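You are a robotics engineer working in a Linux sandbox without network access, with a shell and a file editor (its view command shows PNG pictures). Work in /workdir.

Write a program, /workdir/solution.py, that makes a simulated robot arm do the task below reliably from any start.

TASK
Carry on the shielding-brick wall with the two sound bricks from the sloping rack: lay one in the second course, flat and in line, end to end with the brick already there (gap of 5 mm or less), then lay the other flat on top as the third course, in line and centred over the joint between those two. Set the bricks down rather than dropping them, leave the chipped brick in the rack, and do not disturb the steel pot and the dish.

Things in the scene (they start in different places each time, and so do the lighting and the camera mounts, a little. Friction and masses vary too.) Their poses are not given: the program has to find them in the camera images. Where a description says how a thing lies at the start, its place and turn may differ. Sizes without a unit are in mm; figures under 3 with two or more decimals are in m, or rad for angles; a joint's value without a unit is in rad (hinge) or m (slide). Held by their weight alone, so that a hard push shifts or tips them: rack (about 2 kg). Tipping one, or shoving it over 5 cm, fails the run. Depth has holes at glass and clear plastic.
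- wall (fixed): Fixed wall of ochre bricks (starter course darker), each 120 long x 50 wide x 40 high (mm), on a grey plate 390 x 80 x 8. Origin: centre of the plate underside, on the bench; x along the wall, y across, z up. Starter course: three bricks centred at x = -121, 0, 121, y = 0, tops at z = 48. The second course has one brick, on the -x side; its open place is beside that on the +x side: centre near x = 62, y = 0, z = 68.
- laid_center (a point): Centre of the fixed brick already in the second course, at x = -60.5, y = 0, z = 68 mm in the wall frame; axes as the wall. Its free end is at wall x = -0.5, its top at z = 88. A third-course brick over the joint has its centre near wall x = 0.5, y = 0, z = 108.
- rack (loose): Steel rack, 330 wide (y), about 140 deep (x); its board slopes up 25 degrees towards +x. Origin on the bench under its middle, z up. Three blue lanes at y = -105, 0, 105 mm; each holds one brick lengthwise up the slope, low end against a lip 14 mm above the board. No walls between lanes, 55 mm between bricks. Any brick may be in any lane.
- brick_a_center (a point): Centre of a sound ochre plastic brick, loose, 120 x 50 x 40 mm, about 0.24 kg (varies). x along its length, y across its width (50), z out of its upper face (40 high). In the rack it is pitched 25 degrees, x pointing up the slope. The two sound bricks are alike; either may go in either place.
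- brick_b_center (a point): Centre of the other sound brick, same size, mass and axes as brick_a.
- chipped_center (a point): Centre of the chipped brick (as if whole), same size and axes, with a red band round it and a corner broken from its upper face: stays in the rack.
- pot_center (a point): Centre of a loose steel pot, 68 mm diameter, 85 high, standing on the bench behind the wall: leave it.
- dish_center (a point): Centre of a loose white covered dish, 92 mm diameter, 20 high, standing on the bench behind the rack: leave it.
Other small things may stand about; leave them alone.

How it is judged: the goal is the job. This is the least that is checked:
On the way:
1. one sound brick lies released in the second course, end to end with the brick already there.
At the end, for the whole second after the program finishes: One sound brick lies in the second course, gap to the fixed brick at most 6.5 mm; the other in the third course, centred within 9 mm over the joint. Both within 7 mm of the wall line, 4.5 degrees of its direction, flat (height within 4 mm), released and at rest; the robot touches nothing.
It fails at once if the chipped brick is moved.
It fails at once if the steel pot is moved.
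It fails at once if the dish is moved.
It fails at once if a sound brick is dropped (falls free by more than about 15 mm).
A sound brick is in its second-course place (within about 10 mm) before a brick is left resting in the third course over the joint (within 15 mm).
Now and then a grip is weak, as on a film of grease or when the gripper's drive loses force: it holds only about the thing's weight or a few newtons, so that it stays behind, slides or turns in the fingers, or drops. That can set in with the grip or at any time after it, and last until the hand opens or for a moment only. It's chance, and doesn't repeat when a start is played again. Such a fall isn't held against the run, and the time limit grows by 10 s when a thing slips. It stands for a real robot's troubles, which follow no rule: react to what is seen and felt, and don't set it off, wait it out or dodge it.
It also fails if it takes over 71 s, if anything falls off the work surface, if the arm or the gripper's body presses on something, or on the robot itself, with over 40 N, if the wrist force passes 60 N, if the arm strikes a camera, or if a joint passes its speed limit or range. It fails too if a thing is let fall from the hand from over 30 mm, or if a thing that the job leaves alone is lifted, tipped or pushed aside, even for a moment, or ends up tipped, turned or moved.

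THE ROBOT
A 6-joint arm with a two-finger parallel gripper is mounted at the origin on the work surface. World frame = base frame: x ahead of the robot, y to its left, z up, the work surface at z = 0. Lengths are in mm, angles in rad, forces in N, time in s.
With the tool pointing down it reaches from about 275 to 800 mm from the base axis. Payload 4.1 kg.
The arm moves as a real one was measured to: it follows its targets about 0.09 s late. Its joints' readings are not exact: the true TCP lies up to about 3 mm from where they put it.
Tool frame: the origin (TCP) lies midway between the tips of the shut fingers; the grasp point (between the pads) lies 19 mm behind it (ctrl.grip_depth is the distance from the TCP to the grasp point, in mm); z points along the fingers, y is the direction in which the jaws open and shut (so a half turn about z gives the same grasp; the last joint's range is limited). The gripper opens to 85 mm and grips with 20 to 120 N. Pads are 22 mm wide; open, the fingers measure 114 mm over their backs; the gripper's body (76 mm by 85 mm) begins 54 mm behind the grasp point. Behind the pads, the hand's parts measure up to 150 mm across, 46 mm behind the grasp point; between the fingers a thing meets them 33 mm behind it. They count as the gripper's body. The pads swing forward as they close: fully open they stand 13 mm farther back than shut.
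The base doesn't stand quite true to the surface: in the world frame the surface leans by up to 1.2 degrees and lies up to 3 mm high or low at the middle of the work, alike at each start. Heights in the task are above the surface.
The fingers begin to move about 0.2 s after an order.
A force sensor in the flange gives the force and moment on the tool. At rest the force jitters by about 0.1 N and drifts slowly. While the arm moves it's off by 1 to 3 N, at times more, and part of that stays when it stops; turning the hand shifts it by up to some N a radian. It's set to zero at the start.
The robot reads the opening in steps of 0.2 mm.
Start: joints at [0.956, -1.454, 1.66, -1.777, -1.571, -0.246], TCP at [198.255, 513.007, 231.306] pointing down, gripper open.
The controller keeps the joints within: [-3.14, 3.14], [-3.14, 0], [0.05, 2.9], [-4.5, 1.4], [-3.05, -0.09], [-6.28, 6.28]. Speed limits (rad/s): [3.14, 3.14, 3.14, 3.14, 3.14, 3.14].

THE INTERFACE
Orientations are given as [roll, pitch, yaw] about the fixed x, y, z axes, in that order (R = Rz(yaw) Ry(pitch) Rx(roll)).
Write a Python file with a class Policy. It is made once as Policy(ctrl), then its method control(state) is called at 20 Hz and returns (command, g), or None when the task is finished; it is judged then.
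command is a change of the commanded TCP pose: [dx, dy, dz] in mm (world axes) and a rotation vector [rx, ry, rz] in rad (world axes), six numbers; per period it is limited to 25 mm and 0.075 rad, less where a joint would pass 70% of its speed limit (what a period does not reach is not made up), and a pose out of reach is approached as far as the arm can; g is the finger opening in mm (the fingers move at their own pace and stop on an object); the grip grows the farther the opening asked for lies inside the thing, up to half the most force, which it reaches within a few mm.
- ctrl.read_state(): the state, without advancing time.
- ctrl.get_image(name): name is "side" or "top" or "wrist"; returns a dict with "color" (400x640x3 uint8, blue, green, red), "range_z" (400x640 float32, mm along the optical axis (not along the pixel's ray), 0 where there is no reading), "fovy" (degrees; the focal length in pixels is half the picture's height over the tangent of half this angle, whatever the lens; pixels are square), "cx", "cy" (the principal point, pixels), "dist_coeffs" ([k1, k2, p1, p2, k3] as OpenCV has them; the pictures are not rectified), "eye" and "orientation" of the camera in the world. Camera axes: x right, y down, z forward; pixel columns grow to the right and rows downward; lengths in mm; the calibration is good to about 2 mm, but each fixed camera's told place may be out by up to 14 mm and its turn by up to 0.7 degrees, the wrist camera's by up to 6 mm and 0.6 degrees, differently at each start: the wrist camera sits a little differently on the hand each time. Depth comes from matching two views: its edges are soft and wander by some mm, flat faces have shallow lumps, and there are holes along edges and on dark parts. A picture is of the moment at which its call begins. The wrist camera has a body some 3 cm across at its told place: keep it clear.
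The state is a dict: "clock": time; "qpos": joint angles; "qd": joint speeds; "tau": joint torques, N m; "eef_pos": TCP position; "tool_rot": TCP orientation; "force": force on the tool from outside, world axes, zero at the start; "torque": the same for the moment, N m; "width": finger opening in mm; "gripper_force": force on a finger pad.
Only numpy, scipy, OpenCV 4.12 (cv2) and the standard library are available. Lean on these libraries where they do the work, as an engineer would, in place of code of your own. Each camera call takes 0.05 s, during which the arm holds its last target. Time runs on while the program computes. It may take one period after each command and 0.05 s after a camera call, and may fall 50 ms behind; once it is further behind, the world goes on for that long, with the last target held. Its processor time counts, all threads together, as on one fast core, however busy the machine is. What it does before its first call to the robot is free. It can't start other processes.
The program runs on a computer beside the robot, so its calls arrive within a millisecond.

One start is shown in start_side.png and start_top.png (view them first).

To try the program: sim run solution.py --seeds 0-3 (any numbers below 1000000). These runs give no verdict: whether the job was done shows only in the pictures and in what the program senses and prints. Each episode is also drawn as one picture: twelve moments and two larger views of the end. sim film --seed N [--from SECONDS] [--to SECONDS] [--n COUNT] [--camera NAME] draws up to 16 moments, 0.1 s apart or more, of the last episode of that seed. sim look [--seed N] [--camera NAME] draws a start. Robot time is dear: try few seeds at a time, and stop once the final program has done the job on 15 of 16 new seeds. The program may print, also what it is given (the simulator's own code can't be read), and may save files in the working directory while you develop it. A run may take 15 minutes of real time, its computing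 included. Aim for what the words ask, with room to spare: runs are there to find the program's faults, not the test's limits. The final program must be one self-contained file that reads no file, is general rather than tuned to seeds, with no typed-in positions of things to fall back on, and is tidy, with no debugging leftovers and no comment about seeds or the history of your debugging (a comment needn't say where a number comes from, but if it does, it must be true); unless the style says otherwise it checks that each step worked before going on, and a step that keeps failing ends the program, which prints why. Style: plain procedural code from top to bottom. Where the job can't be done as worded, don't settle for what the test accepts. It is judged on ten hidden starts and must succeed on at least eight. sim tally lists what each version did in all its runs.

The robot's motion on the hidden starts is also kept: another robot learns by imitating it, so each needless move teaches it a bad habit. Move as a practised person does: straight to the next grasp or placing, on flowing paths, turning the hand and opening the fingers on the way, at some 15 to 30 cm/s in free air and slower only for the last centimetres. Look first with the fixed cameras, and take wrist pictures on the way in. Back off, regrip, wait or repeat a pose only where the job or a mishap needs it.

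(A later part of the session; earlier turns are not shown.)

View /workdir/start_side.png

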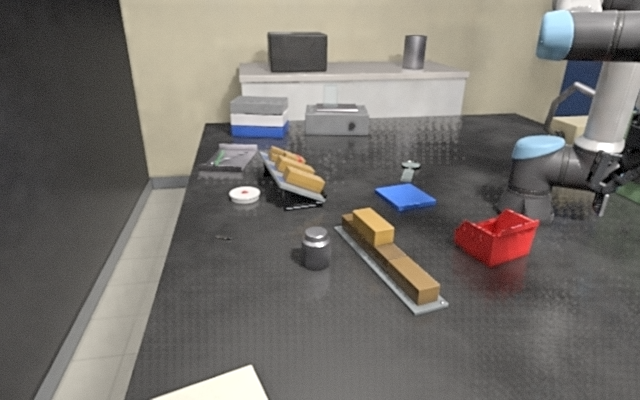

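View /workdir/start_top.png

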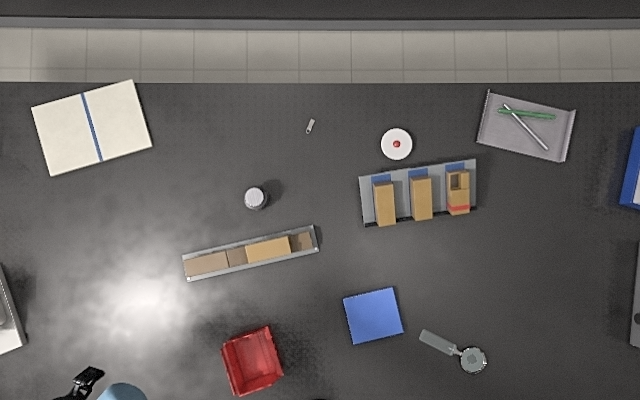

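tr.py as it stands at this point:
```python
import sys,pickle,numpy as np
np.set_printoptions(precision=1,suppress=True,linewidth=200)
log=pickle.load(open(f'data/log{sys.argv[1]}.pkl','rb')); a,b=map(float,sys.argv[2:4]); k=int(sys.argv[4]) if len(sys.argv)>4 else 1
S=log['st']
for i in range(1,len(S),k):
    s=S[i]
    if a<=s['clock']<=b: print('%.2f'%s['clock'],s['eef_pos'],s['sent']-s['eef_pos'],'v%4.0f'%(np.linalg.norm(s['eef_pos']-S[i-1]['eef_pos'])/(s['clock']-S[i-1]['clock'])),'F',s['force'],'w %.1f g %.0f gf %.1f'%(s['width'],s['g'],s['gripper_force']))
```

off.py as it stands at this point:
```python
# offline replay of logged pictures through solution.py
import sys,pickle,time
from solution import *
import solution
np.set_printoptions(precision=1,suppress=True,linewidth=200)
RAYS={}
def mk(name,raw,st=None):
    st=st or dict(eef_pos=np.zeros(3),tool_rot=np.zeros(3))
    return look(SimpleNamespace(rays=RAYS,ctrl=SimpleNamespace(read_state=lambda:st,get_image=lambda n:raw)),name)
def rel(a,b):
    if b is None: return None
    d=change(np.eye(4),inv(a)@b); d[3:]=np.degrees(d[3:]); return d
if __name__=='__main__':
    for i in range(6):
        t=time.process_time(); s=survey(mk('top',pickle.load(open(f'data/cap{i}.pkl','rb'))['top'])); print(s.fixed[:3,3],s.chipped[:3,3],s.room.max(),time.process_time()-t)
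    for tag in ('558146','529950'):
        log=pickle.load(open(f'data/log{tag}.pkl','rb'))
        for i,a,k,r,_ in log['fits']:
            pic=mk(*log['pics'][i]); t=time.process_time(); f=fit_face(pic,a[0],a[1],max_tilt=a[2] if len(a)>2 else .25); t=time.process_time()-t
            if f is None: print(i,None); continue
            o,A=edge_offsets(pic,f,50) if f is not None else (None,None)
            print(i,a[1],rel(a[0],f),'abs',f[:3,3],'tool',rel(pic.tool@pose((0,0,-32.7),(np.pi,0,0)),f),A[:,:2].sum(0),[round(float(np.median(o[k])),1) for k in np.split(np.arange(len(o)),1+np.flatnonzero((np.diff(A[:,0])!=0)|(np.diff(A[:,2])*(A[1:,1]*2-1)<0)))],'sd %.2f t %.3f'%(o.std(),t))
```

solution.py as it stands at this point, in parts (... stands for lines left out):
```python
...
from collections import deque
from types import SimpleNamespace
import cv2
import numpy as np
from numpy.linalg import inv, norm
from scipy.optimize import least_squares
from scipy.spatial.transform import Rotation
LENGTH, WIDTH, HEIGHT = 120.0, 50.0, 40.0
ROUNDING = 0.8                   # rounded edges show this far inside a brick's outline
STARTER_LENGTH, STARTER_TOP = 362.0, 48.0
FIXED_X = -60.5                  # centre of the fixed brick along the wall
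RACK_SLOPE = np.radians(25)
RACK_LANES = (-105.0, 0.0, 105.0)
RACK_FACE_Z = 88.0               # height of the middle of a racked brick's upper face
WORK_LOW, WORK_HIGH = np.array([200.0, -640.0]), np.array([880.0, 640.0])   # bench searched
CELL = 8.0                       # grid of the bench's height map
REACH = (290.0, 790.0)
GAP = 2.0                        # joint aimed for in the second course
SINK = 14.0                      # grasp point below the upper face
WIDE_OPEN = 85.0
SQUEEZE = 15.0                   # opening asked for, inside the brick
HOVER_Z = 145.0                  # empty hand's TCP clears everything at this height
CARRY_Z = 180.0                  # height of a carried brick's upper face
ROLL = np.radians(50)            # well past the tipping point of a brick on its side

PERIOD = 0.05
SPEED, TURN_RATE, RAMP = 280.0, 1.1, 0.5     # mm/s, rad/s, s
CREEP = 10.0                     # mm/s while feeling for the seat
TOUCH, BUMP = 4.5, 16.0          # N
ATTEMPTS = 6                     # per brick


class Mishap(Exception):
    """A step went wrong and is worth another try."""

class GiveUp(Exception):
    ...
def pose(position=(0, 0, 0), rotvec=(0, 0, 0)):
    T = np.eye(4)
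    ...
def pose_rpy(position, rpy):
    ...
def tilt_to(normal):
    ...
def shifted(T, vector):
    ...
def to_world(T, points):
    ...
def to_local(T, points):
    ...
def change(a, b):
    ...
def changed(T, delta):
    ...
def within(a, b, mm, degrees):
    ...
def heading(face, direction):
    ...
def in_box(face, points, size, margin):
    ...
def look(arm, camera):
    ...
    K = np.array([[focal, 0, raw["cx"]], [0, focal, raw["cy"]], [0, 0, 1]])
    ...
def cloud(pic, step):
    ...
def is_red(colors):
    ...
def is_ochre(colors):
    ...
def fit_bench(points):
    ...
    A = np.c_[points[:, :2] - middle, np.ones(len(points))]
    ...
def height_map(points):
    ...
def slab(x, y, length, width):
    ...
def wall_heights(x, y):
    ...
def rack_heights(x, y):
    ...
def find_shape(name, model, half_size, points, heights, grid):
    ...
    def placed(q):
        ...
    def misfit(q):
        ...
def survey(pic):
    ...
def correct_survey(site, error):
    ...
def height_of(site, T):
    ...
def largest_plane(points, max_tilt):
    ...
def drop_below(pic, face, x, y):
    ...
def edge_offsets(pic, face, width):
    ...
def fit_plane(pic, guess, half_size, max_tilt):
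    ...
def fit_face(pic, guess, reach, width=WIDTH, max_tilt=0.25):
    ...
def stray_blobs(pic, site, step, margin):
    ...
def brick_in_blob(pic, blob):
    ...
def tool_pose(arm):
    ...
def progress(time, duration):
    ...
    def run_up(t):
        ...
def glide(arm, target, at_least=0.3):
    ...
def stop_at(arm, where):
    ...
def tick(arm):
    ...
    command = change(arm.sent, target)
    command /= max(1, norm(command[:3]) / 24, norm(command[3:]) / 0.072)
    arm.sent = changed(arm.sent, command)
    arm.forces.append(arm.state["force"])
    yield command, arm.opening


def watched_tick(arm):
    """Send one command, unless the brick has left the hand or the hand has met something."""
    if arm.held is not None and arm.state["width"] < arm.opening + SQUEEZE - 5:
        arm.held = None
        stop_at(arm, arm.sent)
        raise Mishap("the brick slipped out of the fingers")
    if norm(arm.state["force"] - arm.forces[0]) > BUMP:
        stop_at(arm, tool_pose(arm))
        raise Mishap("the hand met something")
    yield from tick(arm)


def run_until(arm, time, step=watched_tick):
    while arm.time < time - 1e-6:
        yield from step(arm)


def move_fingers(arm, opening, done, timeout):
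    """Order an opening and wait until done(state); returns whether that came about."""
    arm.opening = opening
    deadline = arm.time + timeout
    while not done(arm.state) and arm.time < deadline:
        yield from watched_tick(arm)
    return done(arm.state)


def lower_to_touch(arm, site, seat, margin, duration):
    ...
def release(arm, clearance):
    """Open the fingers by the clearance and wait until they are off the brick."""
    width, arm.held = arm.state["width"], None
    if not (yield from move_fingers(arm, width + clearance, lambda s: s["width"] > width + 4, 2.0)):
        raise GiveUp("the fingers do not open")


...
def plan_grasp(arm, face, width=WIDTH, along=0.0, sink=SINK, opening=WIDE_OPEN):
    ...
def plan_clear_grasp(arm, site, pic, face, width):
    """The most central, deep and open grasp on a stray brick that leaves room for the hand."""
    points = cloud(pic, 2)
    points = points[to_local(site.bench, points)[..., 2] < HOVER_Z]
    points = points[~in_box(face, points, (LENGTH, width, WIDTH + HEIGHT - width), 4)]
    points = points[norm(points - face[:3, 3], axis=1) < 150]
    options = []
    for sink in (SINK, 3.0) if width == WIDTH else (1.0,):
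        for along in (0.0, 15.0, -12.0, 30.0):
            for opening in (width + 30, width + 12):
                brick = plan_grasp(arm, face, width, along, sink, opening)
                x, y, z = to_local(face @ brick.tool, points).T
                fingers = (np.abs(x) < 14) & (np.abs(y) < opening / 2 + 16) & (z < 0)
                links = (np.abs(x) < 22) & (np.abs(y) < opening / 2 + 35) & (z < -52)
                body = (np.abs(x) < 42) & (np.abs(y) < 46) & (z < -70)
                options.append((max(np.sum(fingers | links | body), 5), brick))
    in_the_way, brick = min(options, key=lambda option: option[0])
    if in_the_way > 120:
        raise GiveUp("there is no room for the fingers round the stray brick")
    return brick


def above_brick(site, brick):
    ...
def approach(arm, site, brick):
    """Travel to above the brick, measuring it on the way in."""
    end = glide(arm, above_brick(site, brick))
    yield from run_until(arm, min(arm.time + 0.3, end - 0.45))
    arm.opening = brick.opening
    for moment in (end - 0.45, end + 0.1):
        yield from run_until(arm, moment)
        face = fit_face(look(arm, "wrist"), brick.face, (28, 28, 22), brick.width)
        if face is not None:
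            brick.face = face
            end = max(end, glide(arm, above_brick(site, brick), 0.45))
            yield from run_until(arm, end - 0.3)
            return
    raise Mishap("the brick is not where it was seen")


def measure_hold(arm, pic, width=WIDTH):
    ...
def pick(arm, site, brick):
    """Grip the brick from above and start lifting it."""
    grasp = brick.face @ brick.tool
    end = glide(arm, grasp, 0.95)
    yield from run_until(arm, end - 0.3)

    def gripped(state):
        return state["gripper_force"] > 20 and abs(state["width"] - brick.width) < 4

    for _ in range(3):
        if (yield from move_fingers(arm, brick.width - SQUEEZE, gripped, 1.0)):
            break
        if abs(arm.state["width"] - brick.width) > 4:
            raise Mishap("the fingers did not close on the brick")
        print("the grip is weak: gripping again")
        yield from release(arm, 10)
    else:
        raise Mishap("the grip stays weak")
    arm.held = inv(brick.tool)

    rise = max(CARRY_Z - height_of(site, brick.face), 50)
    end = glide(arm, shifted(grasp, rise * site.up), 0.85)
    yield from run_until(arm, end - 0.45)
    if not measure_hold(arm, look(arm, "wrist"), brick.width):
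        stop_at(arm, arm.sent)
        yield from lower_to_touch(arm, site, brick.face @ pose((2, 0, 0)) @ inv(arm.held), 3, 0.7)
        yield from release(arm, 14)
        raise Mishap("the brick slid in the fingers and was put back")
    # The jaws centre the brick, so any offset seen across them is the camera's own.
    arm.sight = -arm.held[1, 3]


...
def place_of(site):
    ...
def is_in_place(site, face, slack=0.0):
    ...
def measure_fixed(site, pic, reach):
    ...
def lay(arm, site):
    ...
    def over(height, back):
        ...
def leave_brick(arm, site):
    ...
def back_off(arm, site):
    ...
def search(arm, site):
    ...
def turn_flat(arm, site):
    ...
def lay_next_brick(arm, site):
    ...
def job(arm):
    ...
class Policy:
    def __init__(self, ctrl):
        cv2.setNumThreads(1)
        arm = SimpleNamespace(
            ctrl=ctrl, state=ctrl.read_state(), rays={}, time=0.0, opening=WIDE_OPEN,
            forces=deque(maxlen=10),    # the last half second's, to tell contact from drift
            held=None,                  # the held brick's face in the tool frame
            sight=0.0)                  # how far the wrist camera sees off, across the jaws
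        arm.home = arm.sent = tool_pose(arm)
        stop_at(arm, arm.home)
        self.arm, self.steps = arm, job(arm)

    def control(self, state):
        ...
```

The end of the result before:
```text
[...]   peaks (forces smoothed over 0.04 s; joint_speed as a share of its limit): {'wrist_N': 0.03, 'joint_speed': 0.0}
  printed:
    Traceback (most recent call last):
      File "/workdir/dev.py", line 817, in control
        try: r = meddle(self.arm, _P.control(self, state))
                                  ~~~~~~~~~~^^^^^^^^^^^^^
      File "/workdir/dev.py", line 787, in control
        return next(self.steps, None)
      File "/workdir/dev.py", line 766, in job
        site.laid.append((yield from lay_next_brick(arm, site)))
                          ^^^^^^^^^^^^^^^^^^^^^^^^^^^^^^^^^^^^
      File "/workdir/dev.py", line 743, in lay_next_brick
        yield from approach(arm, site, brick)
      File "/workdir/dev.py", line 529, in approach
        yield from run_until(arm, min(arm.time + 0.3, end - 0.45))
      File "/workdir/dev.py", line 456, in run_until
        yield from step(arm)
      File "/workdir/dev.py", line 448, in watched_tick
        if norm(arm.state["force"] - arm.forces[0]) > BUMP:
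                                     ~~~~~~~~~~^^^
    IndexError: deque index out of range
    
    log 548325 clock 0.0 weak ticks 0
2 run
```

```bash
cd /workdir; sed -i "s/forces=deque(maxlen=10),    # the last half second's, to tell contact from drift/forces=deque([np.zeros(3)], 10),    # half a second's, to tell contact from drift/; s/held=None,                  # the held/held=None,                          # the held/; s/sight=0.0)                  # how far the wrist camera sees off, across the jaws/sight=0.0)                          # the wrist camera's error across the jaws/" solution.py; wc -l solution.py; cat solution.py hook.py > dev.py; sim run dev.py --seeds 1-2
```

```text
787 solution.py
seed 1: ran (16.95 s, 0.2 s of it while the program computed)
  peaks (forces smoothed over 0.04 s; joint_speed as a share of its limit): {'wrist_N': 8.52, 'joint_speed': 0.25}
  printed:
       place 0 0.0 [ 0.1  0.1  0.4 -0.   0.3 -0. ] True
       place 0 0.7 [-0.5 -0.2  0.3  0.   0.2  0. ] True
    the second course is laid
       place 1 0.0 [0.1 0.  0.5 0.  0.2 0. ] True
       place 1 0.7 [-0.6  0.1  0.4 -0.   0.2 -0.2] True
    the third course is laid
    log 529950 clock 15.65 weak ticks 0
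seed 2: ran (20.7 s, 0.2 s of it while the program computed)
  peaks (forces smoothed over 0.04 s; joint_speed as a share of its limit): {'wrist_N': 8.02, 'joint_speed': 0.43}
  printed:
       place 0 0.0 [-0.1  0.1  0.   0.2  0.1  0. ] True
       place 0 0.7 [ 0.3 -0.8  0.2 -0.   0.1 -0.1] True
    the second course is laid
       place 1 0.0 [-0.   0.1  0.2  0.1  0.   0. ] True
       place 1 0.7 [ 0.1 -1.   0.3 -0.   0.   0. ] True
    the third course is laid
    log 548325 clock 19.4 weak ticks 0
seed 1 drawn, picture: /workdir/pics/film_18_1.png
seed 2 drawn, picture: /workdir/pics/film_18_2.png
2 run
```

View /workdir/pics/film_18_1.png

```bash
cd /workdir; sim run dev.py --seeds 7-12
```

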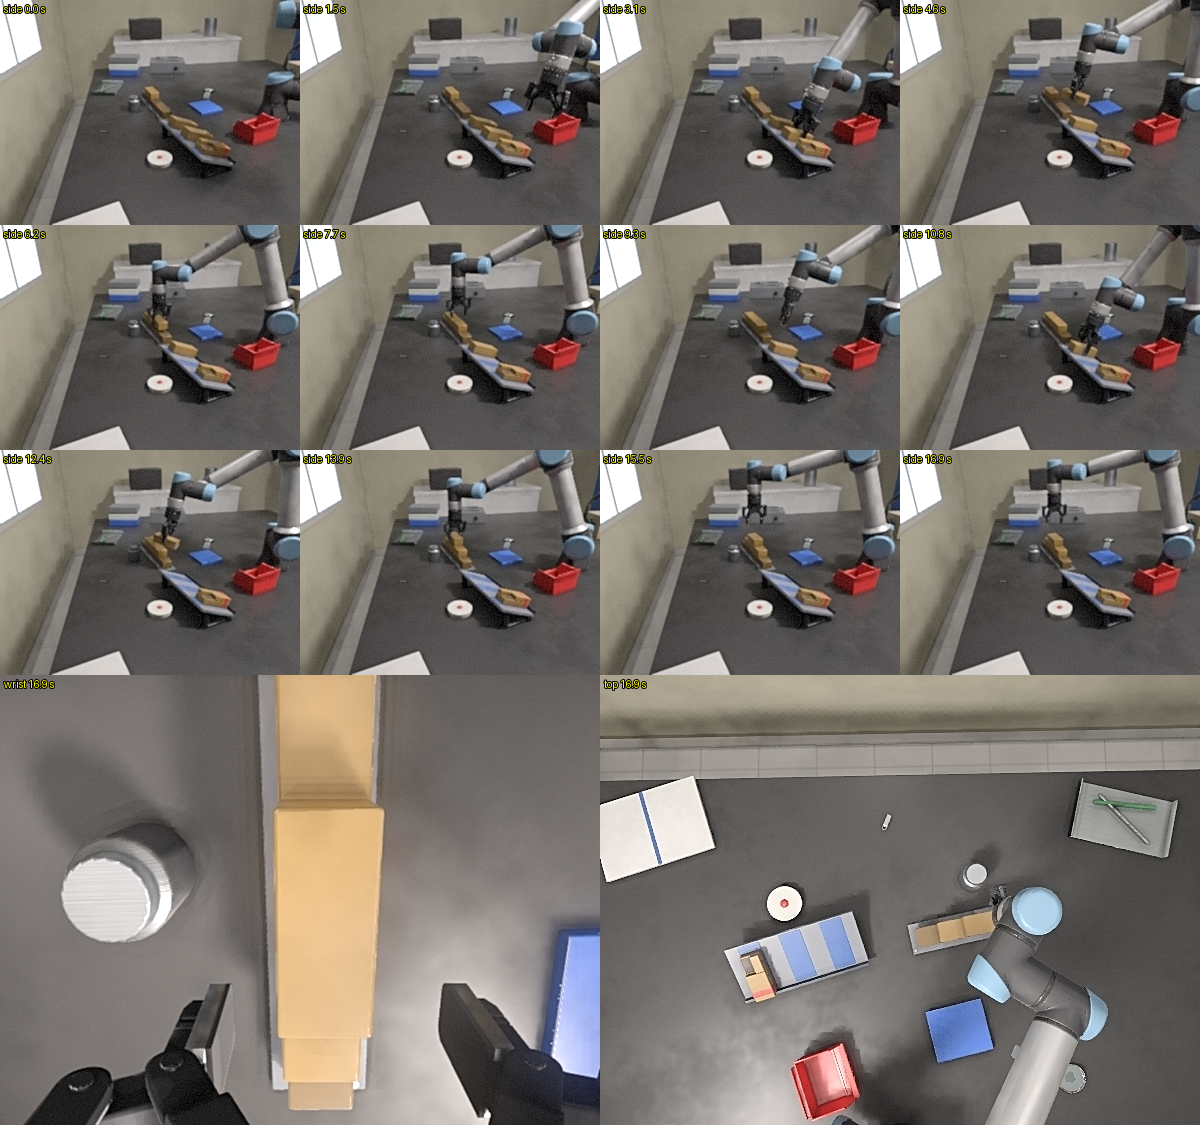

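```text
seed 7: ran (16.76 s, 0.26 s of it while the program computed)
  peaks (forces smoothed over 0.04 s; joint_speed as a share of its limit): {'wrist_N': 8.37, 'joint_speed': 0.25}
  printed:
       place 0 0.0 [ 0.1  0.1  0.1  0.   0.  -0. ] True
       place 0 0.7 [-0.5 -0.5  0.1 -0.  -0.   0.3] True
    the second course is laid
       place 1 0.0 [-0.  -0.1  0.7  0.   0.   0. ] True
       place 1 0.7 [-0.5 -0.5  0.7 -0.1 -0.  -0.1] True
    the third course is laid
    log 526943 clock 15.4583 weak ticks 0
seed 8: ran (19.96 s, 0.26 s of it while the program computed)
  peaks (forces smoothed over 0.04 s; joint_speed as a share of its limit): {'wrist_N': 6.1, 'joint_speed': 0.37}
  printed:
       place 0 0.0 [-0.   0.1 -0.1  0.1 -0.1  0. ] True
       place 0 0.7 [ 0.1 -1.1 -0.  -0.  -0.1  0.6] True
    the second course is laid
       place 1 0.0 [-0.   0.1  0.4  0.2 -0.1  0. ] True
       place 1 0.7 [ 0.  -1.1  0.4  0.1 -0.3  0.4] True
    the third course is laid
    log 565262 clock 18.6583 weak ticks 0
seed 9: ran (21.72 s, 0.23 s of it while the program computed)
  peaks (forces smoothed over 0.04 s; joint_speed as a share of its limit): {'wrist_N': 9.26, 'joint_speed': 0.26}
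  printed:
       place 0 0.0 [ 0.1  0.1  0.6 -0.1  0.3  0. ] True
       place 0 0.7 [ 0.7 -0.5  0.4  0.1  0.3  0. ] True
    the second course is laid
    at 12.5 s: the brick slid in the fingers and was put back
       place 1 0.0 [-360.8  187.7  -33.    16.4   22.2  -72.8] False
    at 14.9 s: the hand met something
       place 1 0.0 [ 0.1  0.3 -0.  -0.2  0.2  0. ] True
       place 1 0.7 [ 1.  -0.5 -0.2  0.1  0.2  0.5] True
    the third course is laid
    log 550472 clock 20.425 weak ticks 3
seed 10: ran (19.02 s, 0.28 s of it while the program computed)
  peaks (forces smoothed over 0.04 s; joint_speed as a share of its limit): {'wrist_N': 4.9, 'joint_speed': 0.56}
  printed:
       place 0 0.0 [-0.   0.2  0.4 -0.1  0.2 -0. ] True
       place 0 0.7 [-0.  -0.2  0.5 -0.1  0.3  0.2] True
    the second course is laid
       place 1 0.0 [-0.   0.1  0.4 -0.   0.2  0. ] True
       place 1 0.7 [-0.2 -0.2  0.4 -0.1  0.2 -0.1] True
    the third course is laid
    log 572540 clock 17.725 weak ticks 0
seed 11: ran (19.06 s, 0.21 s of it while the program computed)
  peaks (forces smoothed over 0.04 s; joint_speed as a share of its limit): {'wrist_N': 6.96, 'joint_speed': 0.57}
  printed:
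       place 0 0.0 [-0.   0.1  0.4 -0.1  0.3  0. ] True
       place 0 0.7 [ 0.3 -1.4  0.6  0.   0.2  0.3] True
    the second course is laid
       place 1 0.0 [0.  0.1 0.4 0.1 0.3 0. ] True
       place 1 0.7 [ 0.2 -1.4  0.7  0.   0.2  0.1] True
    the third course is laid
    log 537673 clock 17.7583 weak ticks 0
seed 12: ran (16.43 s, 0.23 s of it while the program computed)
  peaks (forces smoothed over 0.04 s; joint_speed as a share of its limit): {'wrist_N': 15.73, 'joint_speed': 0.22}
  printed:
       place 0 0.0 [0.  0.1 0.4 0.  0.2 0. ] True
       place 0 0.7 [-0.1  0.1  0.5 -0.1  0.2 -0.1] True
    the second course is laid
       place 1 0.0 [0.1 0.1 0.3 0.  0.2 0. ] True
    at 13.8 s: the hand met something
       place 1 0.0 [ 0.3  0.1  0.5 -0.1  0.2  0.3] True
    the third course is laid
    log 549210 clock 15.1333 weak ticks 0
seed 7 drawn, picture: /workdir/pics/film_24_7.png
seed 8 drawn, picture: /workdir/pics/film_24_8.png
seed 9 drawn, picture: /workdir/pics/film_24_9.png
seed 10 drawn, picture: /workdir/pics/film_24_10.png
seed 11 drawn, picture: /workdir/pics/film_24_11.png
seed 12 drawn, picture: /workdir/pics/film_24_12.png
6 run
```

```bash
cd /workdir; python3 tr.py 550472 10.6 15.3; echo; python3 tr.py 549210 13.3 14.3; sim film --seed 9 --from 10.8 --to 15.6 --n 16 --camera wrist
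```

```text
10.62 [643.1  61.1 143.7] [ 3.5  8.8 -0.5] v 146 F [-1.6 -1.9 -1.8] w 85.0 g 85 gf 0.0
10.68 [645.3  66.7 143.3] [ 2.9  6.6 -0.9] v 122 F [-1.7 -2.  -1.6] w 85.0 g 85 gf 0.0
10.72 [647.2  71.  142.7] [ 2.5  4.6 -1.8] v  94 F [-1.3 -1.9 -0.9] w 85.0 g 85 gf 0.0
10.78 [648.9  74.  141.6] [ 2.4  3.  -3.3] v  72 F [-2.2 -2.   0.3] w 85.0 g 85 gf 0.0
10.82 [650.5  76.  139.6] [ 2.7  2.  -5.3] v  65 F [-1.6 -1.4  0.5] w 85.0 g 85 gf 0.0
10.88 [652.3  77.3 136.4] [ 3.2  1.6 -7.5] v  78 F [-1.3 -1.8  0.7] w 85.0 g 85 gf 0.0
10.93 [654.4  78.3 131.9] [ 3.9  1.6 -9.6] v 103 F [-1.4 -2.   0.3] w 85.0 g 85 gf 0.0
10.97 [657.1  79.3 126.1] [  4.6   1.8 -11.4] v 129 F [-1.9 -1.9  1.1] w 85.0 g 85 gf 0.0
11.03 [660.1  80.5 119.1] [  5.2   2.  -12.8] v 155 F [-1.9 -1.8 -0.6] w 85.0 g 85 gf 0.0
11.07 [663.5  81.8 111.1] [  5.5   2.1 -13.5] v 174 F [-3.2 -1.5 -0. ] w 85.0 g 85 gf 0.0
11.12 [667.1  83.1 102.8] [  5.6   2.1 -13.4] v 184 F [-2.3 -1.7  0.4] w 85.0 g 85 gf 0.0
11.18 [670.6  84.4  94.3] [  5.3   2.  -12.7] v 185 F [-1.5 -1.6  0.3] w 85.0 g 85 gf 0.0
11.22 [674.   85.7  86.2] [  4.8   1.8 -11.2] v 177 F [-0.8 -2.  -1.4] w 85.0 g 85 gf 0.0
11.28 [677.   86.8  79. ] [ 4.1  1.5 -9.4] v 158 F [-1.4 -1.1 -0.5] w 85.0 g 35 gf 0.0
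11.32 [679.6  87.8  72.9] [ 3.3  1.2 -7.2] v 133 F [-0.5 -1.8 -1.2] w 85.0 g 35 gf 0.0
11.38 [681.5  88.6  68.1] [ 2.4  0.8 -5. ] v 106 F [-1.  -2.6 -1. ] w 85.0 g 35 gf 0.0
11.43 [683.   89.1  64.7] [ 1.6  0.5 -3. ] v  75 F [-1.1 -2.3 -1. ] w 85.0 g 35 gf 0.0
11.47 [683.9  89.5  62.6] [ 0.9  0.2 -1.5] v  46 F [-1.8 -2.4 -0.7] w 79.4 g 35 gf 0.0
11.53 [684.4  89.7  61.5] [ 0.4  0.1 -0.4] v  25 F [-1.6 -2.4 -0.5] w 72.8 g 35 gf 0.0
11.57 [684.7  89.7  61.1] [0.2 0.  0. ] v  10 F [-1.4 -2.3 -0.6] w 65.8 g 35 gf 0.0
11.62 [684.8  89.8  61. ] [ 0.1 -0.   0.1] v   2 F [-1.5 -2.2 -0.5] w 58.7 g 35 gf 0.0
11.68 [684.8  89.8  61. ] [ 0.  -0.1  0.1] v   1 F [-3.9  5.2  0.9] w 51.2 g 35 gf 0.9
11.72 [685.   89.8  61.4] [-0.2 -0.1 -0.4] v   9 F [ 1.1 -1.2 -0.6] w 49.1 g 35 gf 64.1
11.78 [685.1  89.8  61.4] [-0.2 -0.1 -0.2] v   1 F [ 0.8 -1.5 -0.3] w 49.1 g 35 gf 64.1
11.82 [685.   89.8  61.5] [-0.2 -0.1  0.5] v   1 F [ 1.1 -1.6 -1.9] w 49.1 g 35 gf 64.1
11.88 [684.9  89.9  61.8] [-0.  -0.1  2.3] v   7 F [-0.  -1.7 -2.8] w 49.1 g 35 gf 64.1
11.93 [684.6  89.8  62.9] [0.2 0.1 4.8] v  23 F [-1.9 -2.7 -4.1] w 49.1 g 35 gf 63.8
11.97 [684.5  89.9  65.5] [0.4 0.1 7.8] v  53 F [-1.8 -2.3 -3.9] w 49.6 g 35 gf 32.1
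12.03 [684.5  90.   70. ] [ 0.4  0.2 10.7] v  89 F [-1.1 -2.5 -3.6] w 49.6 g 35 gf 25.5
12.07 [684.6  90.1  76.3] [ 0.4  0.2 13.2] v 126 F [-1.8 -1.8 -3.6] w 49.6 g 35 gf 23.1
12.12 [684.7  90.3  84.2] [ 0.3  0.3 15.1] v 159 F [-1.6 -1.3 -3. ] w 49.6 g 35 gf 18.3
12.22 [685.4  90.6  98.2] [-0.4  0.   1.1] v 140 F [-1.1 -2.   1. ] w 44.5 g 35 gf 0.0
12.28 [685.4  90.6  99.5] [ 0.  -0.  -1.3] v  25 F [-1.  -1.8 -0.5] w 36.7 g 35 gf 0.0
12.32 [685.5  90.6  99.1] [-0.  -0.  -0.9] v   8 F [-1.  -1.9 -1.1] w 35.0 g 51 gf 0.0
12.38 [685.4  90.6  98.5] [ 0.  -0.  -0.3] v  12 F [-1.1 -1.5 -0.7] w 35.0 g 51 gf 0.0
12.43 [685.4  90.6  98.3] [ 0.  -0.  -0.1] v   4 F [-1.5 -1.9 -0.6] w 35.0 g 51 gf 0.0
12.47 [685.5  90.6  98.3] [-0. -0. -0.] v   1 F [-1.6 -1.5 -0.5] w 35.0 g 51 gf 0.0
12.53 [685.5  90.6  98.2] [-0. -0.  0.] v   1 F [-1.5 -1.9 -0.5] w 41.0 g 51 gf 0.0
12.57 [685.5  90.6  98.3] [-0.  -0.   0.1] v   0 F [-1.3 -1.7 -0.3] w 48.3 g 64 gf 0.0
12.62 [685.4  90.6  98.3] [ 0. -0.  1.] v   2 F [-1.5 -1.5 -0.9] w 50.7 g 64 gf 0.0
12.68 [685.4  90.6  98.9] [0.1 0.  2.9] v  12 F [-1.7 -1.9 -0.8] w 50.7 g 64 gf 0.0
12.72 [685.3  90.6 100.7] [0.1 0.1 5.7] v  34 F [-1.9 -2.3 -1.7] w 50.7 g 64 gf 0.0
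12.78 [685.3  90.7 104. ] [0.2 0.2 9.1] v  67 F [-1.7 -2.5 -2.2] w 56.6 g 64 gf 0.0
12.82 [685.3  90.8 109.5] [ 0.2  0.3 12.3] v 109 F [-1.7 -2.4 -2. ] w 63.2 g 64 gf 0.0
12.88 [685.4  91.  116.9] [ 0.2  0.3 15.1] v 148 F [-1.1 -1.9 -1. ] w 63.9 g 64 gf 0.0
12.93 [685.5  91.2 126.1] [ 0.2  0.3 16.9] v 185 F [-0.9 -2.4 -1.2] w 63.9 g 64 gf 0.0
12.97 [685.6  91.4 136.6] [ 0.1  0.4 17.4] v 209 F [-1.7 -1.6 -1. ] w 63.9 g 64 gf 0.0
13.03 [685.8  91.6 147.6] [-0.   0.3 16.7] v 219 F [-1.1 -1.5 -0.6] w 63.9 g 64 gf 0.0
13.07 [685.9  91.8 158.2] [-0.1  0.3 14.7] v 212 F [-1.9 -1.1  0.3] w 63.9 g 64 gf 0.0
13.12 [686.   92.1 167.6] [-0.2  0.3 11.8] v 190 F [-1.8 -2.4  0.5] w 63.9 g 64 gf 0.0
13.18 [686.1  92.2 175.4] [-0.2  0.2  8.5] v 155 F [-2.2 -3.   0.4] w 63.9 g 64 gf 0.0
13.22 [686.1  92.3 181.2] [-0.2  0.1  5.2] v 115 F [-1.8 -3.   0.1] w 63.9 g 64 gf 0.0
13.28 [686.1  92.4 184.8] [-0.2  0.1  2.4] v  73 F [-1.3 -2.1 -0.2] w 63.9 g 64 gf 0.0
13.32 [686.   92.5 186.7] [-0.2  0.   0.7] v  38 F [-1.6 -1.9  0. ] w 63.9 g 64 gf 0.0
13.38 [686.   92.5 187.4] [-0.1 -0.  -0. ] v  13 F [-2.1 -2.1 -0.6] w 63.9 g 64 gf 0.0
13.43 [685.9  92.5 187.5] [-0.1 -0.  -0.1] v   2 F [-2.3 -1.7 -0.5] w 63.9 g 64 gf 0.0
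13.47 [685.9  92.5 187.5] [-0.1 -0.  -0.1] v   0 F [-2.5 -1.6 -1. ] w 63.9 g 64 gf 0.0
13.57 [685.9  92.5 187.4] [-0.1 -0.  -0. ] v   1 F [-2.  -1.8 -0.9] w 63.9 g 64 gf 0.0
13.62 [685.8  92.4 187.3] [-0.7 -0.2 -0.8] v   4 F [-2.  -1.8 -0.5] w 63.9 g 64 gf 0.0
13.68 [685.3  92.2 186.6] [-2.  -0.9 -2.4] v  16 F [-1.1 -1.7 -0.7] w 63.9 g 64 gf 0.0
13.72 [684.1  91.6 185.2] [-3.8 -1.8 -4.8] v  40 F [-0.9 -2.1 -0.2] w 63.9 g 64 gf 0.0
13.82 [680.4  89.9 180.4] [-4.4 -2.1 -5.4] v  62 F [-0.6 -1.4  0.4] w 63.9 g 62 gf 0.0
13.88 [677.9  88.6 177.3] [-6.9 -3.2 -8.7] v  83 F [-0.5 -0.9  0.8] w 63.9 g 62 gf 0.0
13.93 [673.8  86.6 172. ] [ -8.   -3.8 -10.1] v 141 F [-0.9 -2.2 -0. ] w 63.9 g 62 gf 0.0
13.97 [668.8  84.2 165.6] [ -7.9  -3.8 -10.1] v 169 F [-0.4 -1.3  0. ] w 63.9 g 62 gf 0.0
14.03 [663.8  81.8 159.1] [-6.7 -3.3 -9.2] v 170 F [-2.3 -1.8 -0.5] w 62.1 g 62 gf 0.0
14.07 [659.6  79.7 153.1] [-4.7 -2.4 -8.1] v 153 F [-2.2 -1.6 -0.3] w 62.1 g 62 gf 0.0
14.12 [656.5  78.2 147.8] [-2.2 -1.3 -7.1] v 126 F [-2.3 -1.9 -0.5] w 62.1 g 62 gf 0.0
14.18 [655.   77.3 143.2] [ 0.2 -0.2 -6.7] v  99 F [-2.4 -1.9 -0.7] w 62.1 g 62 gf 0.0
14.22 [655.1  77.2 138.8] [ 2.1  0.7 -7.1] v  88 F [-2.5 -2.1 -0.2] w 62.1 g 62 gf 0.0
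14.28 [656.5  77.6 134.3] [ 3.3  1.3 -8.6] v  94 F [-1.7 -1.7 -0.3] w 62.1 g 62 gf 0.0
14.32 [658.6  78.4 128.9] [  4.1   1.6 -10. ] v 116 F [-1.4 -1.7 -0.2] w 62.1 g 62 gf 0.0
14.38 [661.3  79.3 122.7] [  4.7   1.8 -11.2] v 137 F [-1.  -2.  -0.2] w 62.1 g 62 gf 0.0
14.43 [664.3  80.5 115.7] [  5.    2.  -11.9] v 154 F [-1.4 -2.6  0.3] w 62.1 g 62 gf 0.0
14.47 [667.5  81.7 108.2] [  5.    2.  -11.8] v 164 F [-1.8 -2.1 -0.8] w 62.1 g 62 gf 0.0
14.53 [670.6  82.9 100.7] [  4.8   1.8 -11.1] v 165 F [-0.9 -1.5 -0.7] w 62.1 g 62 gf 0.0
14.57 [673.6  84.   93.6] [ 4.3  1.6 -9.9] v 157 F [-0.8 -1.4 -1. ] w 62.1 g 62 gf 0.0
14.62 [676.3  85.1  87.1] [ 3.7  1.4 -8.2] v 141 F [-1.2 -1.9 -1.2] w 62.1 g 35 gf 0.0
14.68 [678.6  85.9  81.7] [ 3.   1.1 -6.3] v 119 F [-1.4 -1.8 -0.8] w 62.1 g 35 gf 0.0
14.72 [680.3  86.6  77.4] [ 2.2  0.8 -4.3] v  94 F [-1.9 -1.3 -1. ] w 62.1 g 35 gf 0.0
14.78 [681.6  87.1  74.4] [ 1.4  0.5 -2.5] v  66 F [-1.2 -1.4 -0.8] w 62.1 g 35 gf 0.0
14.82 [682.5  87.4  72.6] [ 0.8  0.2 -1.2] v  41 F [-2.  -1.4 -1. ] w 56.1 g 35 gf 0.0
14.88 [682.9  87.6  71.6] [ 0.4  0.  -0.3] v  22 F [-24.5  -5.4  33.3] w 49.1 g 35 gf 41.9
14.93 [683.4  87.6  71.9] [-0.5 -0.  -0.1] v  12 F [-7.  -2.8  9.4] w 48.6 g 35 gf 67.0
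14.97 [683.3  87.6  72. ] [-0.4 -0.   0.8] v   4 F [ 1.3 -1.2  0.3] w 48.6 g 35 gf 65.6
15.03 [683.   87.7  72.5] [-0.1  0.   3.1] v  11 F [ 0.7 -0.7 -2.8] w 48.6 g 35 gf 65.4
15.07 [682.7  87.7  74. ] [0.3 0.1 6.4] v  31 F [-1.9 -0.7 -4.3] w 48.6 g 35 gf 65.4
15.12 [682.6  87.7  77.5] [0.4 0.2 9.9] v  70 F [-1.2 -1.5 -3.9] w 48.6 g 35 gf 65.4
15.18 [682.6  87.8  83.2] [ 0.5  0.3 13. ] v 113 F [-0.7 -2.1 -3.7] w 48.6 g 35 gf 65.4
15.22 [682.7  88.   90.8] [ 0.4  0.3 15.1] v 152 F [-2.1 -2.1 -3.3] w 48.6 g 35 gf 65.4
15.28 [682.8  88.2  99.8] [ 0.4  0.4 15.9] v 181 F [-0.8 -1.7 -3.9] w 48.6 g 35 gf 65.4

13.33 [ 492.3 -205.2  111.5] [ 0.1 -0.1 -2.3] v  36 F [ 1.   1.4 -2.2] w 49.1 g 35 gf 63.3
13.38 [ 492.3 -205.2  109.8] [ 0.1 -0.1 -1.8] v  33 F [ 1.4  1.2 -2.2] w 49.1 g 35 gf 63.3
13.43 [ 492.3 -205.2  108.5] [ 0.1 -0.1 -1.4] v  26 F [ 1.3  1.2 -1.8] w 49.1 g 35 gf 63.3
13.48 [ 492.3 -205.2  107.5] [ 0.1 -0.1 -0.9] v  20 F [ 0.7  0.9 -2.1] w 49.1 g 35 gf 63.3
13.53 [ 492.3 -205.3  106.7] [ 0.1 -0.1 -0.7] v  15 F [ 0.8  0.8 -1.8] w 49.1 g 35 gf 63.3
13.58 [ 492.3 -205.3  106.2] [ 0.1 -0.1 -0.6] v  11 F [ 1.1  0.9 -1.8] w 49.1 g 35 gf 63.3
13.63 [ 492.3 -205.3  105.7] [ 0.1 -0.1 -0.6] v  10 F [ 0.9  0.9 -1.4] w 49.1 g 35 gf 63.3
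13.68 [ 492.3 -205.4  105.3] [ 0.1 -0.  -0.7] v   9 F [-0.6  0.3  2.9] w 49.1 g 35 gf 63.8
13.73 [ 492.4 -205.4  105.1] [-0.  0. -1.] v   4 F [-3.9  3.9 14.2] w 49.1 g 35 gf 65.3
13.78 [ 492.5 -205.5  105.1] [-0.1  0.   0. ] v   2 F [-4.   4.1 15.6] w 49.1 g 35 gf 65.7
13.88 [ 492.5 -205.5  105.2] [ 0.1  0.  -0. ] v   2 F [0.1 1.1 3.1] w 49.1 g 64 gf 63.9
13.93 [ 492.5 -205.4  105.3] [ 0.  -0.   0.9] v   2 F [0.9 1.4 1.5] w 49.1 g 64 gf 63.7
13.98 [ 492.4 -205.3  105.8] [ 0.1 -0.1  2.9] v  10 F [ 1.1  1.1 -2.2] w 49.1 g 64 gf 63.3
14.03 [ 492.3 -205.3  107.5] [ 0.2 -0.1  5.8] v  33 F [ 0.9  1.1 -3.1] w 49.1 g 64 gf 63.3
14.08 [ 492.3 -205.2  110.9] [ 0.2 -0.   9.1] v  69 F [ 2.1  0.9 -0.9] w 54.9 g 64 gf 0.0
14.13 [ 492.3 -205.2  116.5] [ 0.2  0.  12.3] v 111 F [ 1.8  0.8 -0.7] w 62.1 g 64 gf 0.0
14.18 [ 492.4 -205.1  124. ] [ 0.2  0.1 14.9] v 150 F [ 1.4  0.6 -1.1] w 63.9 g 64 gf 0.0
14.23 [ 492.5 -205.1  133.2] [ 0.1  0.2 16.7] v 185 F [ 2.4  1.1 -1. ] w 63.9 g 64 gf 0.0
14.28 [ 492.6 -205.   143.6] [ 0.   0.2 17.2] v 207 F [1.4 0.5 0.6] w 63.9 g 64 gf 0.0
picture: /workdir/pics/part_0_9.png
```

View /workdir/pics/part_0_9.png

```bash
cd /workdir; cat > s9.py <<'E'
from off import *
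log=pickle.load(open('data/log550472.pkl','rb'))
for i,a,k,f,_ in log['fits']: print(i,'%.2f'%log['pics'][i][2]['clock'],a[1],rel(a[0],f))
E
python3 s9.py
```

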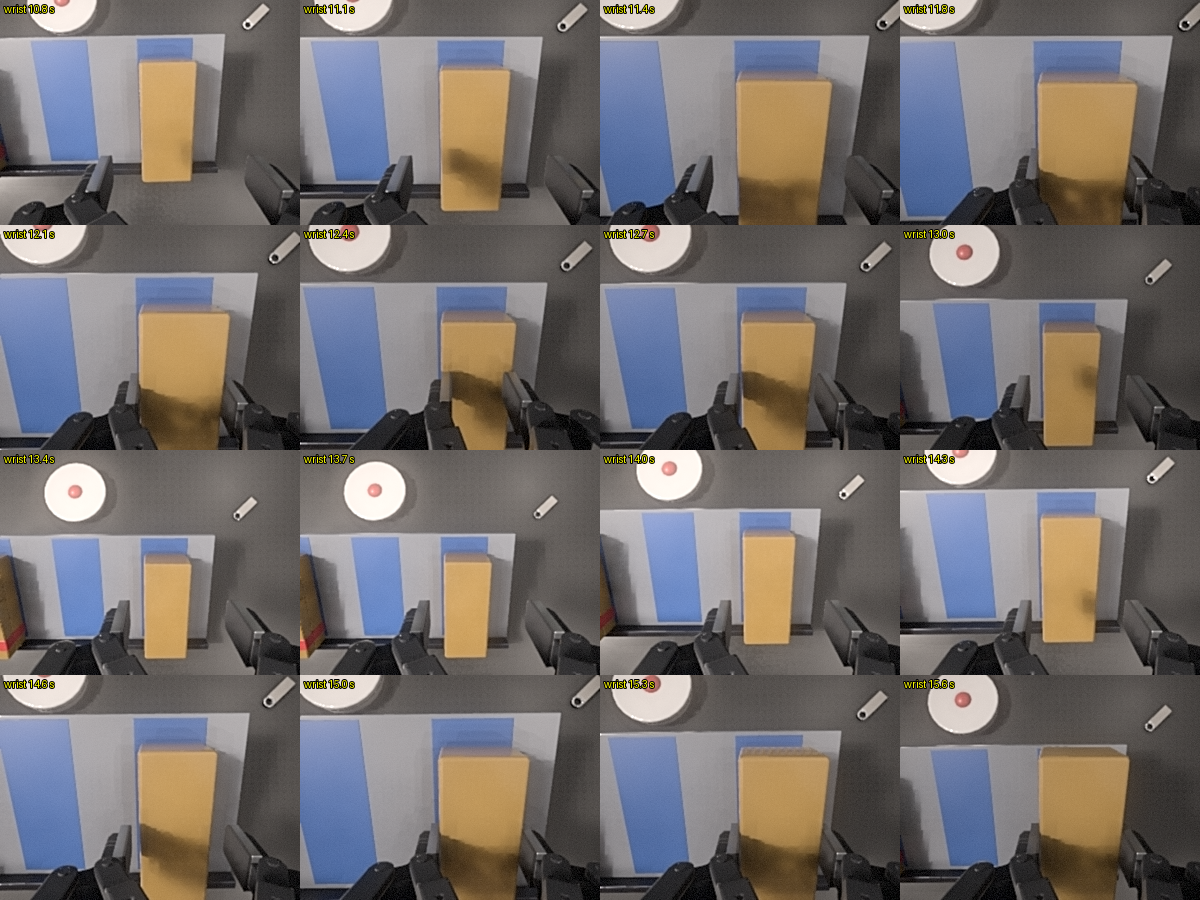

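```text
1 2.27 (28, 28, 22) [-8.3 -1.8 10.6  0.3 -0.4  0.9]
2 4.03 (24, 8, 30) [-1.4 -2.4 -0.1 -0.1  0.   0. ]
3 6.22 (24, 8, 30) [ 0.   0.1 -0.   0.1 -0.  -0.3]
3 6.22 (24, 24, 18) [ 3.5 -0.5 -4.1  0.   0.4  0.2]
4 6.83 (24, 8, 30) [ 0.  -0.1  0.  -0.   0.   0.1]
4 6.83 (6, 6, 6) [-0.5  0.3  0.6 -0.2 -0.9  0.2]
6 8.57 (12, 12, 12) [ 0.7 -0.5  0.4  0.1  0.3  0. ]
7 10.38 (28, 28, 22) [-0.3 -1.7 -0.8  0.1 -0.5  1. ]
8 12.12 (24, 8, 30) [ -6.   -0.1 -10.5  -0.2   2.8  -0.2]
9 13.47 (20, 8, 10) [ 0.1  0.1 -0.   0.1 -0.   0.3]
10 13.72 (28, 28, 22) [ 0.4 -0.2 -0.1  0.   0.  -0.2]
11 17.93 (24, 8, 30) [-0.9 -0.  -0.3  0.  -0.1 -0.1]
12 18.23 (24, 8, 30) [-0.   0.   0.   0.1  0.  -0.1]
14 20.07 (12, 12, 12) [ 1.  -0.5 -0.2  0.1  0.2  0.5]
```

```bash
cd /workdir; cat > s9.py <<'E'
from off import *
log=pickle.load(open('data/log550472.pkl','rb'))
site=survey(mk(*log['pics'][0])); pic=mk(*log['pics'][9]); face=[f[3] for f in log['fits'] if f[0]==9][0]
P=cloud(pic,2).reshape(-1,3); L=to_local(face,P); L=L[(abs(L[:,0])<14)&(abs(L[:,1])<70)&(L[:,2]>-33)&(L[:,2]<50)&(abs(L[:,1])>26)]
print(len(L)); print(L[np.argsort(L[:,1])][::2].round(0).tolist())
E
python3 s9.py
```

```text
44
[[-6.0, -33.0, -32.0], [-3.0, -32.0, -30.0], [2.0, -32.0, -31.0], [4.0, -32.0, -30.0], [9.0, -31.0, -27.0], [-8.0, -29.0, -17.0], [-14.0, -28.0, -18.0], [2.0, -28.0, -13.0], [1.0, -27.0, -11.0], [9.0, -27.0, -12.0], [-8.0, -27.0, -12.0], [12.0, -27.0, -11.0], [-5.0, -26.0, -9.0], [13.0, 27.0, -31.0], [5.0, 38.0, 42.0], [-0.0, 41.0, -25.0], [-2.0, 41.0, -30.0], [2.0, 43.0, -31.0], [3.0, 48.0, -32.0], [11.0, 56.0, -6.0], [4.0, 58.0, -23.0], [4.0, 63.0, -9.0]]
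```

```bash
cd /workdir; python3 - <<'E'
s=open('solution.py').read()
def rep(a,b):
    global s
    assert s.count(a)==1,a
    s=s.replace(a,b)
rep('''    points = cloud(pic, 2)
    points = points[to_local(site.bench, points)[..., 2] < HOVER_Z]
''','''    on_edge = cv2.morphologyEx(pic.depth, cv2.MORPH_GRADIENT, np.ones((3, 3), np.uint8)) > 5
    points = cloud(pic, 2)[~on_edge[::2, ::2]]      # soft edges give points in mid-air
    points = points[to_local(site.bench, points)[:, 2] < HOVER_Z]
''')
rep("max(np.sum(fingers | links | body), 5)","max(np.sum(fingers | links | body), 8)")
rep('''    yield from run_until(arm, end - 0.3)

    def gripped''','''    # Order the fingers shut so that they meet the brick just after the hand has arrived.
    yield from run_until(arm, end - 0.05 - (brick.opening - brick.width) / FINGER_SPEED)

    def gripped''')
rep("TOUCH, BUMP = 4.5, 16.0 ","FINGER_SPEED = 140.0             # mm/s of opening\nTOUCH, BUMP = 3.5, 16.0 ")
rep('''def watched_tick(arm):
    """Send one command, unless the brick has left the hand or the hand has met something."""
    if arm.held is not None and arm.state["width"] < arm.opening + SQUEEZE - 5:
        arm.held = None
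        stop_at(arm, arm.sent)
        raise Mishap("the brick slipped out of the fingers")
''','''def check_hold(arm):
    """Stop if the fingers have closed past the brick they held."""
    if arm.held is not None and arm.state["width"] < arm.opening + SQUEEZE - 5:
        arm.held = None
        stop_at(arm, arm.sent)
        raise Mishap("the brick slipped out of the fingers")


def watched_tick(arm):
    """Send one command, unless the brick has left the hand or the hand has met something."""
    check_hold(arm)
''')
rep('''def move_fingers(arm, opening, done, timeout):''','''def move_fingers(arm, opening, done, timeout, step=watched_tick):''')
rep('''    while not done(arm.state) and arm.time < deadline:
        yield from watched_tick(arm)''','''    while not done(arm.state) and arm.time < deadline:
        yield from step(arm)''')
rep('''    width, arm.held = arm.state["width"], None
    if not (yield from move_fingers(arm, width + clearance, lambda s: s["width"] > width + 4, 2.0)):
        raise GiveUp("the fingers do not open")
''','''    check_hold(arm)
    width, arm.held = arm.state["width"], None
    opened = yield from move_fingers(arm, width + clearance, lambda s: s["width"] > width + 4, 2.0, tick)
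    if not opened:
        raise GiveUp("the fingers do not open")
    arm.forces.extend([arm.state["force"]] * arm.forces.maxlen)
''')
open('solution.py','w').write(s)
E
cat > drop.py <<'E'

VERBOSE = True
_M = dict(t=None, done=False)
def meddle(arm, r):
    if r is None: return r
    if _M['t'] is None and arm.held is not None:
        _M['t'] = arm.time + 1.3 + (int(abs(_LOG['pics'][0][1]['eye'][0]) * 1000) % 7) * 0.12
    if _M['t'] is not None and _M['t'] <= arm.time < _M['t'] + 0.2:
        return r[0], 53
    return r
E
cat solution.py hook.py drop.py > devd.py; sim run devd.py --seeds 13-15
```

```text
seed 13: ran (33.26 s, 0.21 s of it while the program computed)
  peaks (forces smoothed over 0.04 s; joint_speed as a share of its limit): {'wrist_N': 11.2, 'joint_speed': 0.55}
  printed:
       fit 1 2.16 (28, 28, 22) [ -7.1 -14.5   8.4  -0.3   0.1   1. ]
       fit 2 3.91 (24, 8, 30) [-1.7 -2.9 -0.3 -0.2  0.2 -0.2]
       fit 3 5.81 (24, 8, 30) None
    at 5.8 s: the brick is not to be seen in the hand
    at 6.6 s: the brick slipped out of the fingers
       fit 4 7.36 (20, 8, 10) [-0.   0.1 -0.   0.3  0.  -0.6]
       fit 5 7.96 (28, 28, 22) [-0.5 -0.7 -0.1  0.7 -0.1 -0.3]
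       fit 6 9.81 (24, 8, 30) [-1.2 -0.  -0.5 -0.3  0.2 -0.3]
       fit 7 15.61 (28, 28, 22) [ 0.2 -3.1  2.2 -0.5 -1.1  0.3]
       fit 8 17.56 (24, 8, 30) [-1.   0.1  1.4  0.   0.2 -0.4]
       fit 9 18.96 (24, 8, 30) [ 0.1 -0.1  0.  -0.   0.1  0.2]
       fit 9 18.96 (24, 24, 18) [ 1.  -4.1  1.7 -1.  -0.9 -0. ]
       fit 10 19.56 (24, 8, 30) [-0.1 -0.1 -0.1  0.  -0.1 -0. ]
       fit 10 19.56 (6, 6, 6) [-0.3  0.4 -0.2  0.1  0.4  0.2]
       place 0 0.0 [ 0.1  0.2 -0.1 -0.1 -0.  -0. ] True
       fit 12 21.36 (12, 12, 12) [ 0.1 -1.  -0.1  0.1 -0.1  0.2]
       place 0 0.7 [ 0.1 -1.  -0.1  0.1 -0.1  0.2] True
    the second course is laid
       fit 13 22.86 (28, 28, 22) [-0.6 -1.4 -0.2 -0.4  0.3  0.9]
       fit 14 24.61 (24, 8, 30) [ -8.6  -0.3 -21.4  -0.   -0.1  -0. ]
    at 24.7 s: the brick slipped out of the fingers
       fit 15 25.66 (20, 8, 10) [-0.4 -0.5 -0.   0.1  0.  -0.3]
       place 1 0.0 [-292.4  160.2  -35.6   18.7  -21.    83.5] False
       fit 16 25.91 (28, 28, 22) [-0.4 -0.  -0.   0.   0.1  0.2]
       fit 17 27.66 (24, 8, 30) [-1.  -0.1  0.2  0.3 -0.1 -0.3]
       fit 18 29.51 (24, 8, 30) [-0.9  0.1 -3.8 -0.6 -0.1  0.1]
       fit 19 29.81 (24, 8, 30) [-0.   0.  -0.  -0.2 -0.1 -0. ]
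       place 1 0.0 [ 0.1  0.1 -0.1  0.1 -0.   0. ] True
       fit 21 31.61 (12, 12, 12) [-0.1 -1.  -0.2 -0.  -0.1  0.2]
       place 1 0.7 [-0.1 -1.  -0.2 -0.  -0.1  0.2] True
    the third course is laid
    log 570007 clock 31.9583 weak ticks 25
seed 14: ran (21.52 s, 0.23 s of it while the program computed)
  peaks (forces smoothed over 0.04 s; joint_speed as a share of its limit): {'wrist_N': 10.02, 'joint_speed': 0.21}
  printed:
       fit 1 1.68 (28, 28, 22) [  9.  -10.5   1.8   0.4  -0.    0.2]
       fit 2 3.42 (24, 8, 30) [-10.5  -1.7 -21.2   0.1  -0.1   0.1]
    at 3.5 s: the brick slipped out of the fingers
       fit 3 4.47 (20, 8, 10) [-0.4 -0.4  0.  -0.   0.  -0.4]
       place 0 0.0 [-599.1  147.3   -0.2   17.2  -20.9   75.2] False
       fit 4 4.78 (28, 28, 22) [ 0.4 -0.1 -0.1 -0.1 -0.1 -0.1]
       fit 5 6.53 (24, 8, 30) [-0.7 -1.4 -0.2 -0.   0.1 -0.3]
       fit 6 9.18 (24, 8, 30) [-0.   0.1  0.   0.   0.1 -0.1]
       fit 6 9.18 (24, 24, 18) [-2.2 -5.1 -3.2  0.5 -0.5 -0.2]
       fit 7 9.78 (24, 8, 30) [ 0.  -0.1 -0.   0.  -0.1  0.1]
       fit 7 9.78 (6, 6, 6) [-0.3 -0.2 -0.6  0.1  0.7  0.2]
       place 0 0.0 [ 0.1  0.1  0.  -0.2 -0.1  0. ] True
       fit 9 11.57 (12, 12, 12) [ 0.3 -0.1  0.  -0.2 -0.2  0.2]
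       place 0 0.7 [ 0.3 -0.1  0.  -0.2 -0.2  0.2] True
    the second course is laid
       fit 10 13.53 (28, 28, 22) [-1.1 -1.9 -0.1  0.4 -0.3 -0. ]
       fit 11 15.28 (24, 8, 30) [ 0.4 -0.  -0.7  0.   0.2 -0.3]
       fit 12 17.77 (24, 8, 30) [ 0.1  0.  -0.  -0.   0.  -0.1]
       fit 13 18.07 (24, 8, 30) [-0.1 -0.1 -0.   0.  -0.   0.1]
       place 1 0.0 [ 0.1  0.   0.1 -0.1 -0.1  0. ] True
       fit 15 19.88 (12, 12, 12) [ 0.3  0.   0.1 -0.2 -0.1  0.2]
       place 1 0.7 [ 0.3  0.   0.1 -0.2 -0.1  0.2] True
    the third course is laid
    log 564979 clock 20.225 weak ticks 5
seed 15: ran (27.01 s, 0.26 s of it while the program computed)
  peaks (forces smoothed over 0.04 s; joint_speed as a share of its limit): {'wrist_N': 10.28, 'joint_speed': 0.44}
  printed:
       fit 1 3.86 (28, 28, 22) [ 3.5  2.3  8.6  0.1 -0.1  0.7]
       fit 2 5.61 (24, 8, 30) [ 1.3  5.1  0.1  0.1  0.1 -0. ]
    at 7.7 s: the brick slipped out of the fingers
       fit 4 9.76 (20, 8, 10) [-0.3 -0.4 -0.   0.1  0.  -0.1]
       place 0 0.0 [219.4 211.8 -50.7   0.1   0.8 -78.9] False
       fit 5 11.21 (28, 28, 22) [-2.4  4.1  0.1 -0.2  0.7 -0.1]
       fit 6 13.16 (24, 8, 30) [-0.1  0.1 -0.2 -0.2  0.  -0.3]
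       fit 7 15.21 (24, 8, 30) [-0.2  0.1 -2.8  0.3 -1.2 -0.1]
       fit 7 15.21 (24, 24, 18) [ 7.6  8.1 -5.9  0.6  0.  -0.1]
       fit 8 15.81 (24, 8, 30) [ 0.1 -0.1  0.  -0.1  0.   0.2]
       fit 8 15.81 (6, 6, 6) [ 0.4  0.1 -0.2 -0.   0.2  0.1]
       place 0 0.0 [ 0.   0.   0.6 -0.   0.3  0. ] True
       fit 10 17.51 (12, 12, 12) [-0.4 -0.4  0.6  0.1  0.3  0.1]
       place 0 0.7 [-0.4 -0.4  0.6  0.1  0.3  0.1] True
    the second course is laid
       fit 11 19.46 (28, 28, 22) [ 1.6 -0.5 -0.6  0.3 -0.2  0.8]
       fit 12 21.21 (24, 8, 30) [-0.4 -0.1  0.9  0.1  0.2 -0.1]
       fit 13 23.36 (24, 8, 30) [ 0.   0.1 -0.  -0.1  0.  -0.1]
       fit 14 23.66 (24, 8, 30) [-0.  0.  0.  0. -0. -0.]
       place 1 0.0 [0.  0.2 1.1 0.1 0.3 0. ] True
       fit 16 25.36 (12, 12, 12) [-0.8  0.   1.1 -0.1  0.3 -0.1]
       place 1 0.7 [-0.8  0.   1.1 -0.1  0.3 -0.1] True
    the third course is laid
    log 546866 clock 25.7083 weak ticks 6
seed 13 drawn, picture: /workdir/pics/film_27_13.png
seed 14 drawn, picture: /workdir/pics/film_27_14.png
seed 15 drawn, picture: /workdir/pics/film_27_15.png
3 run
```

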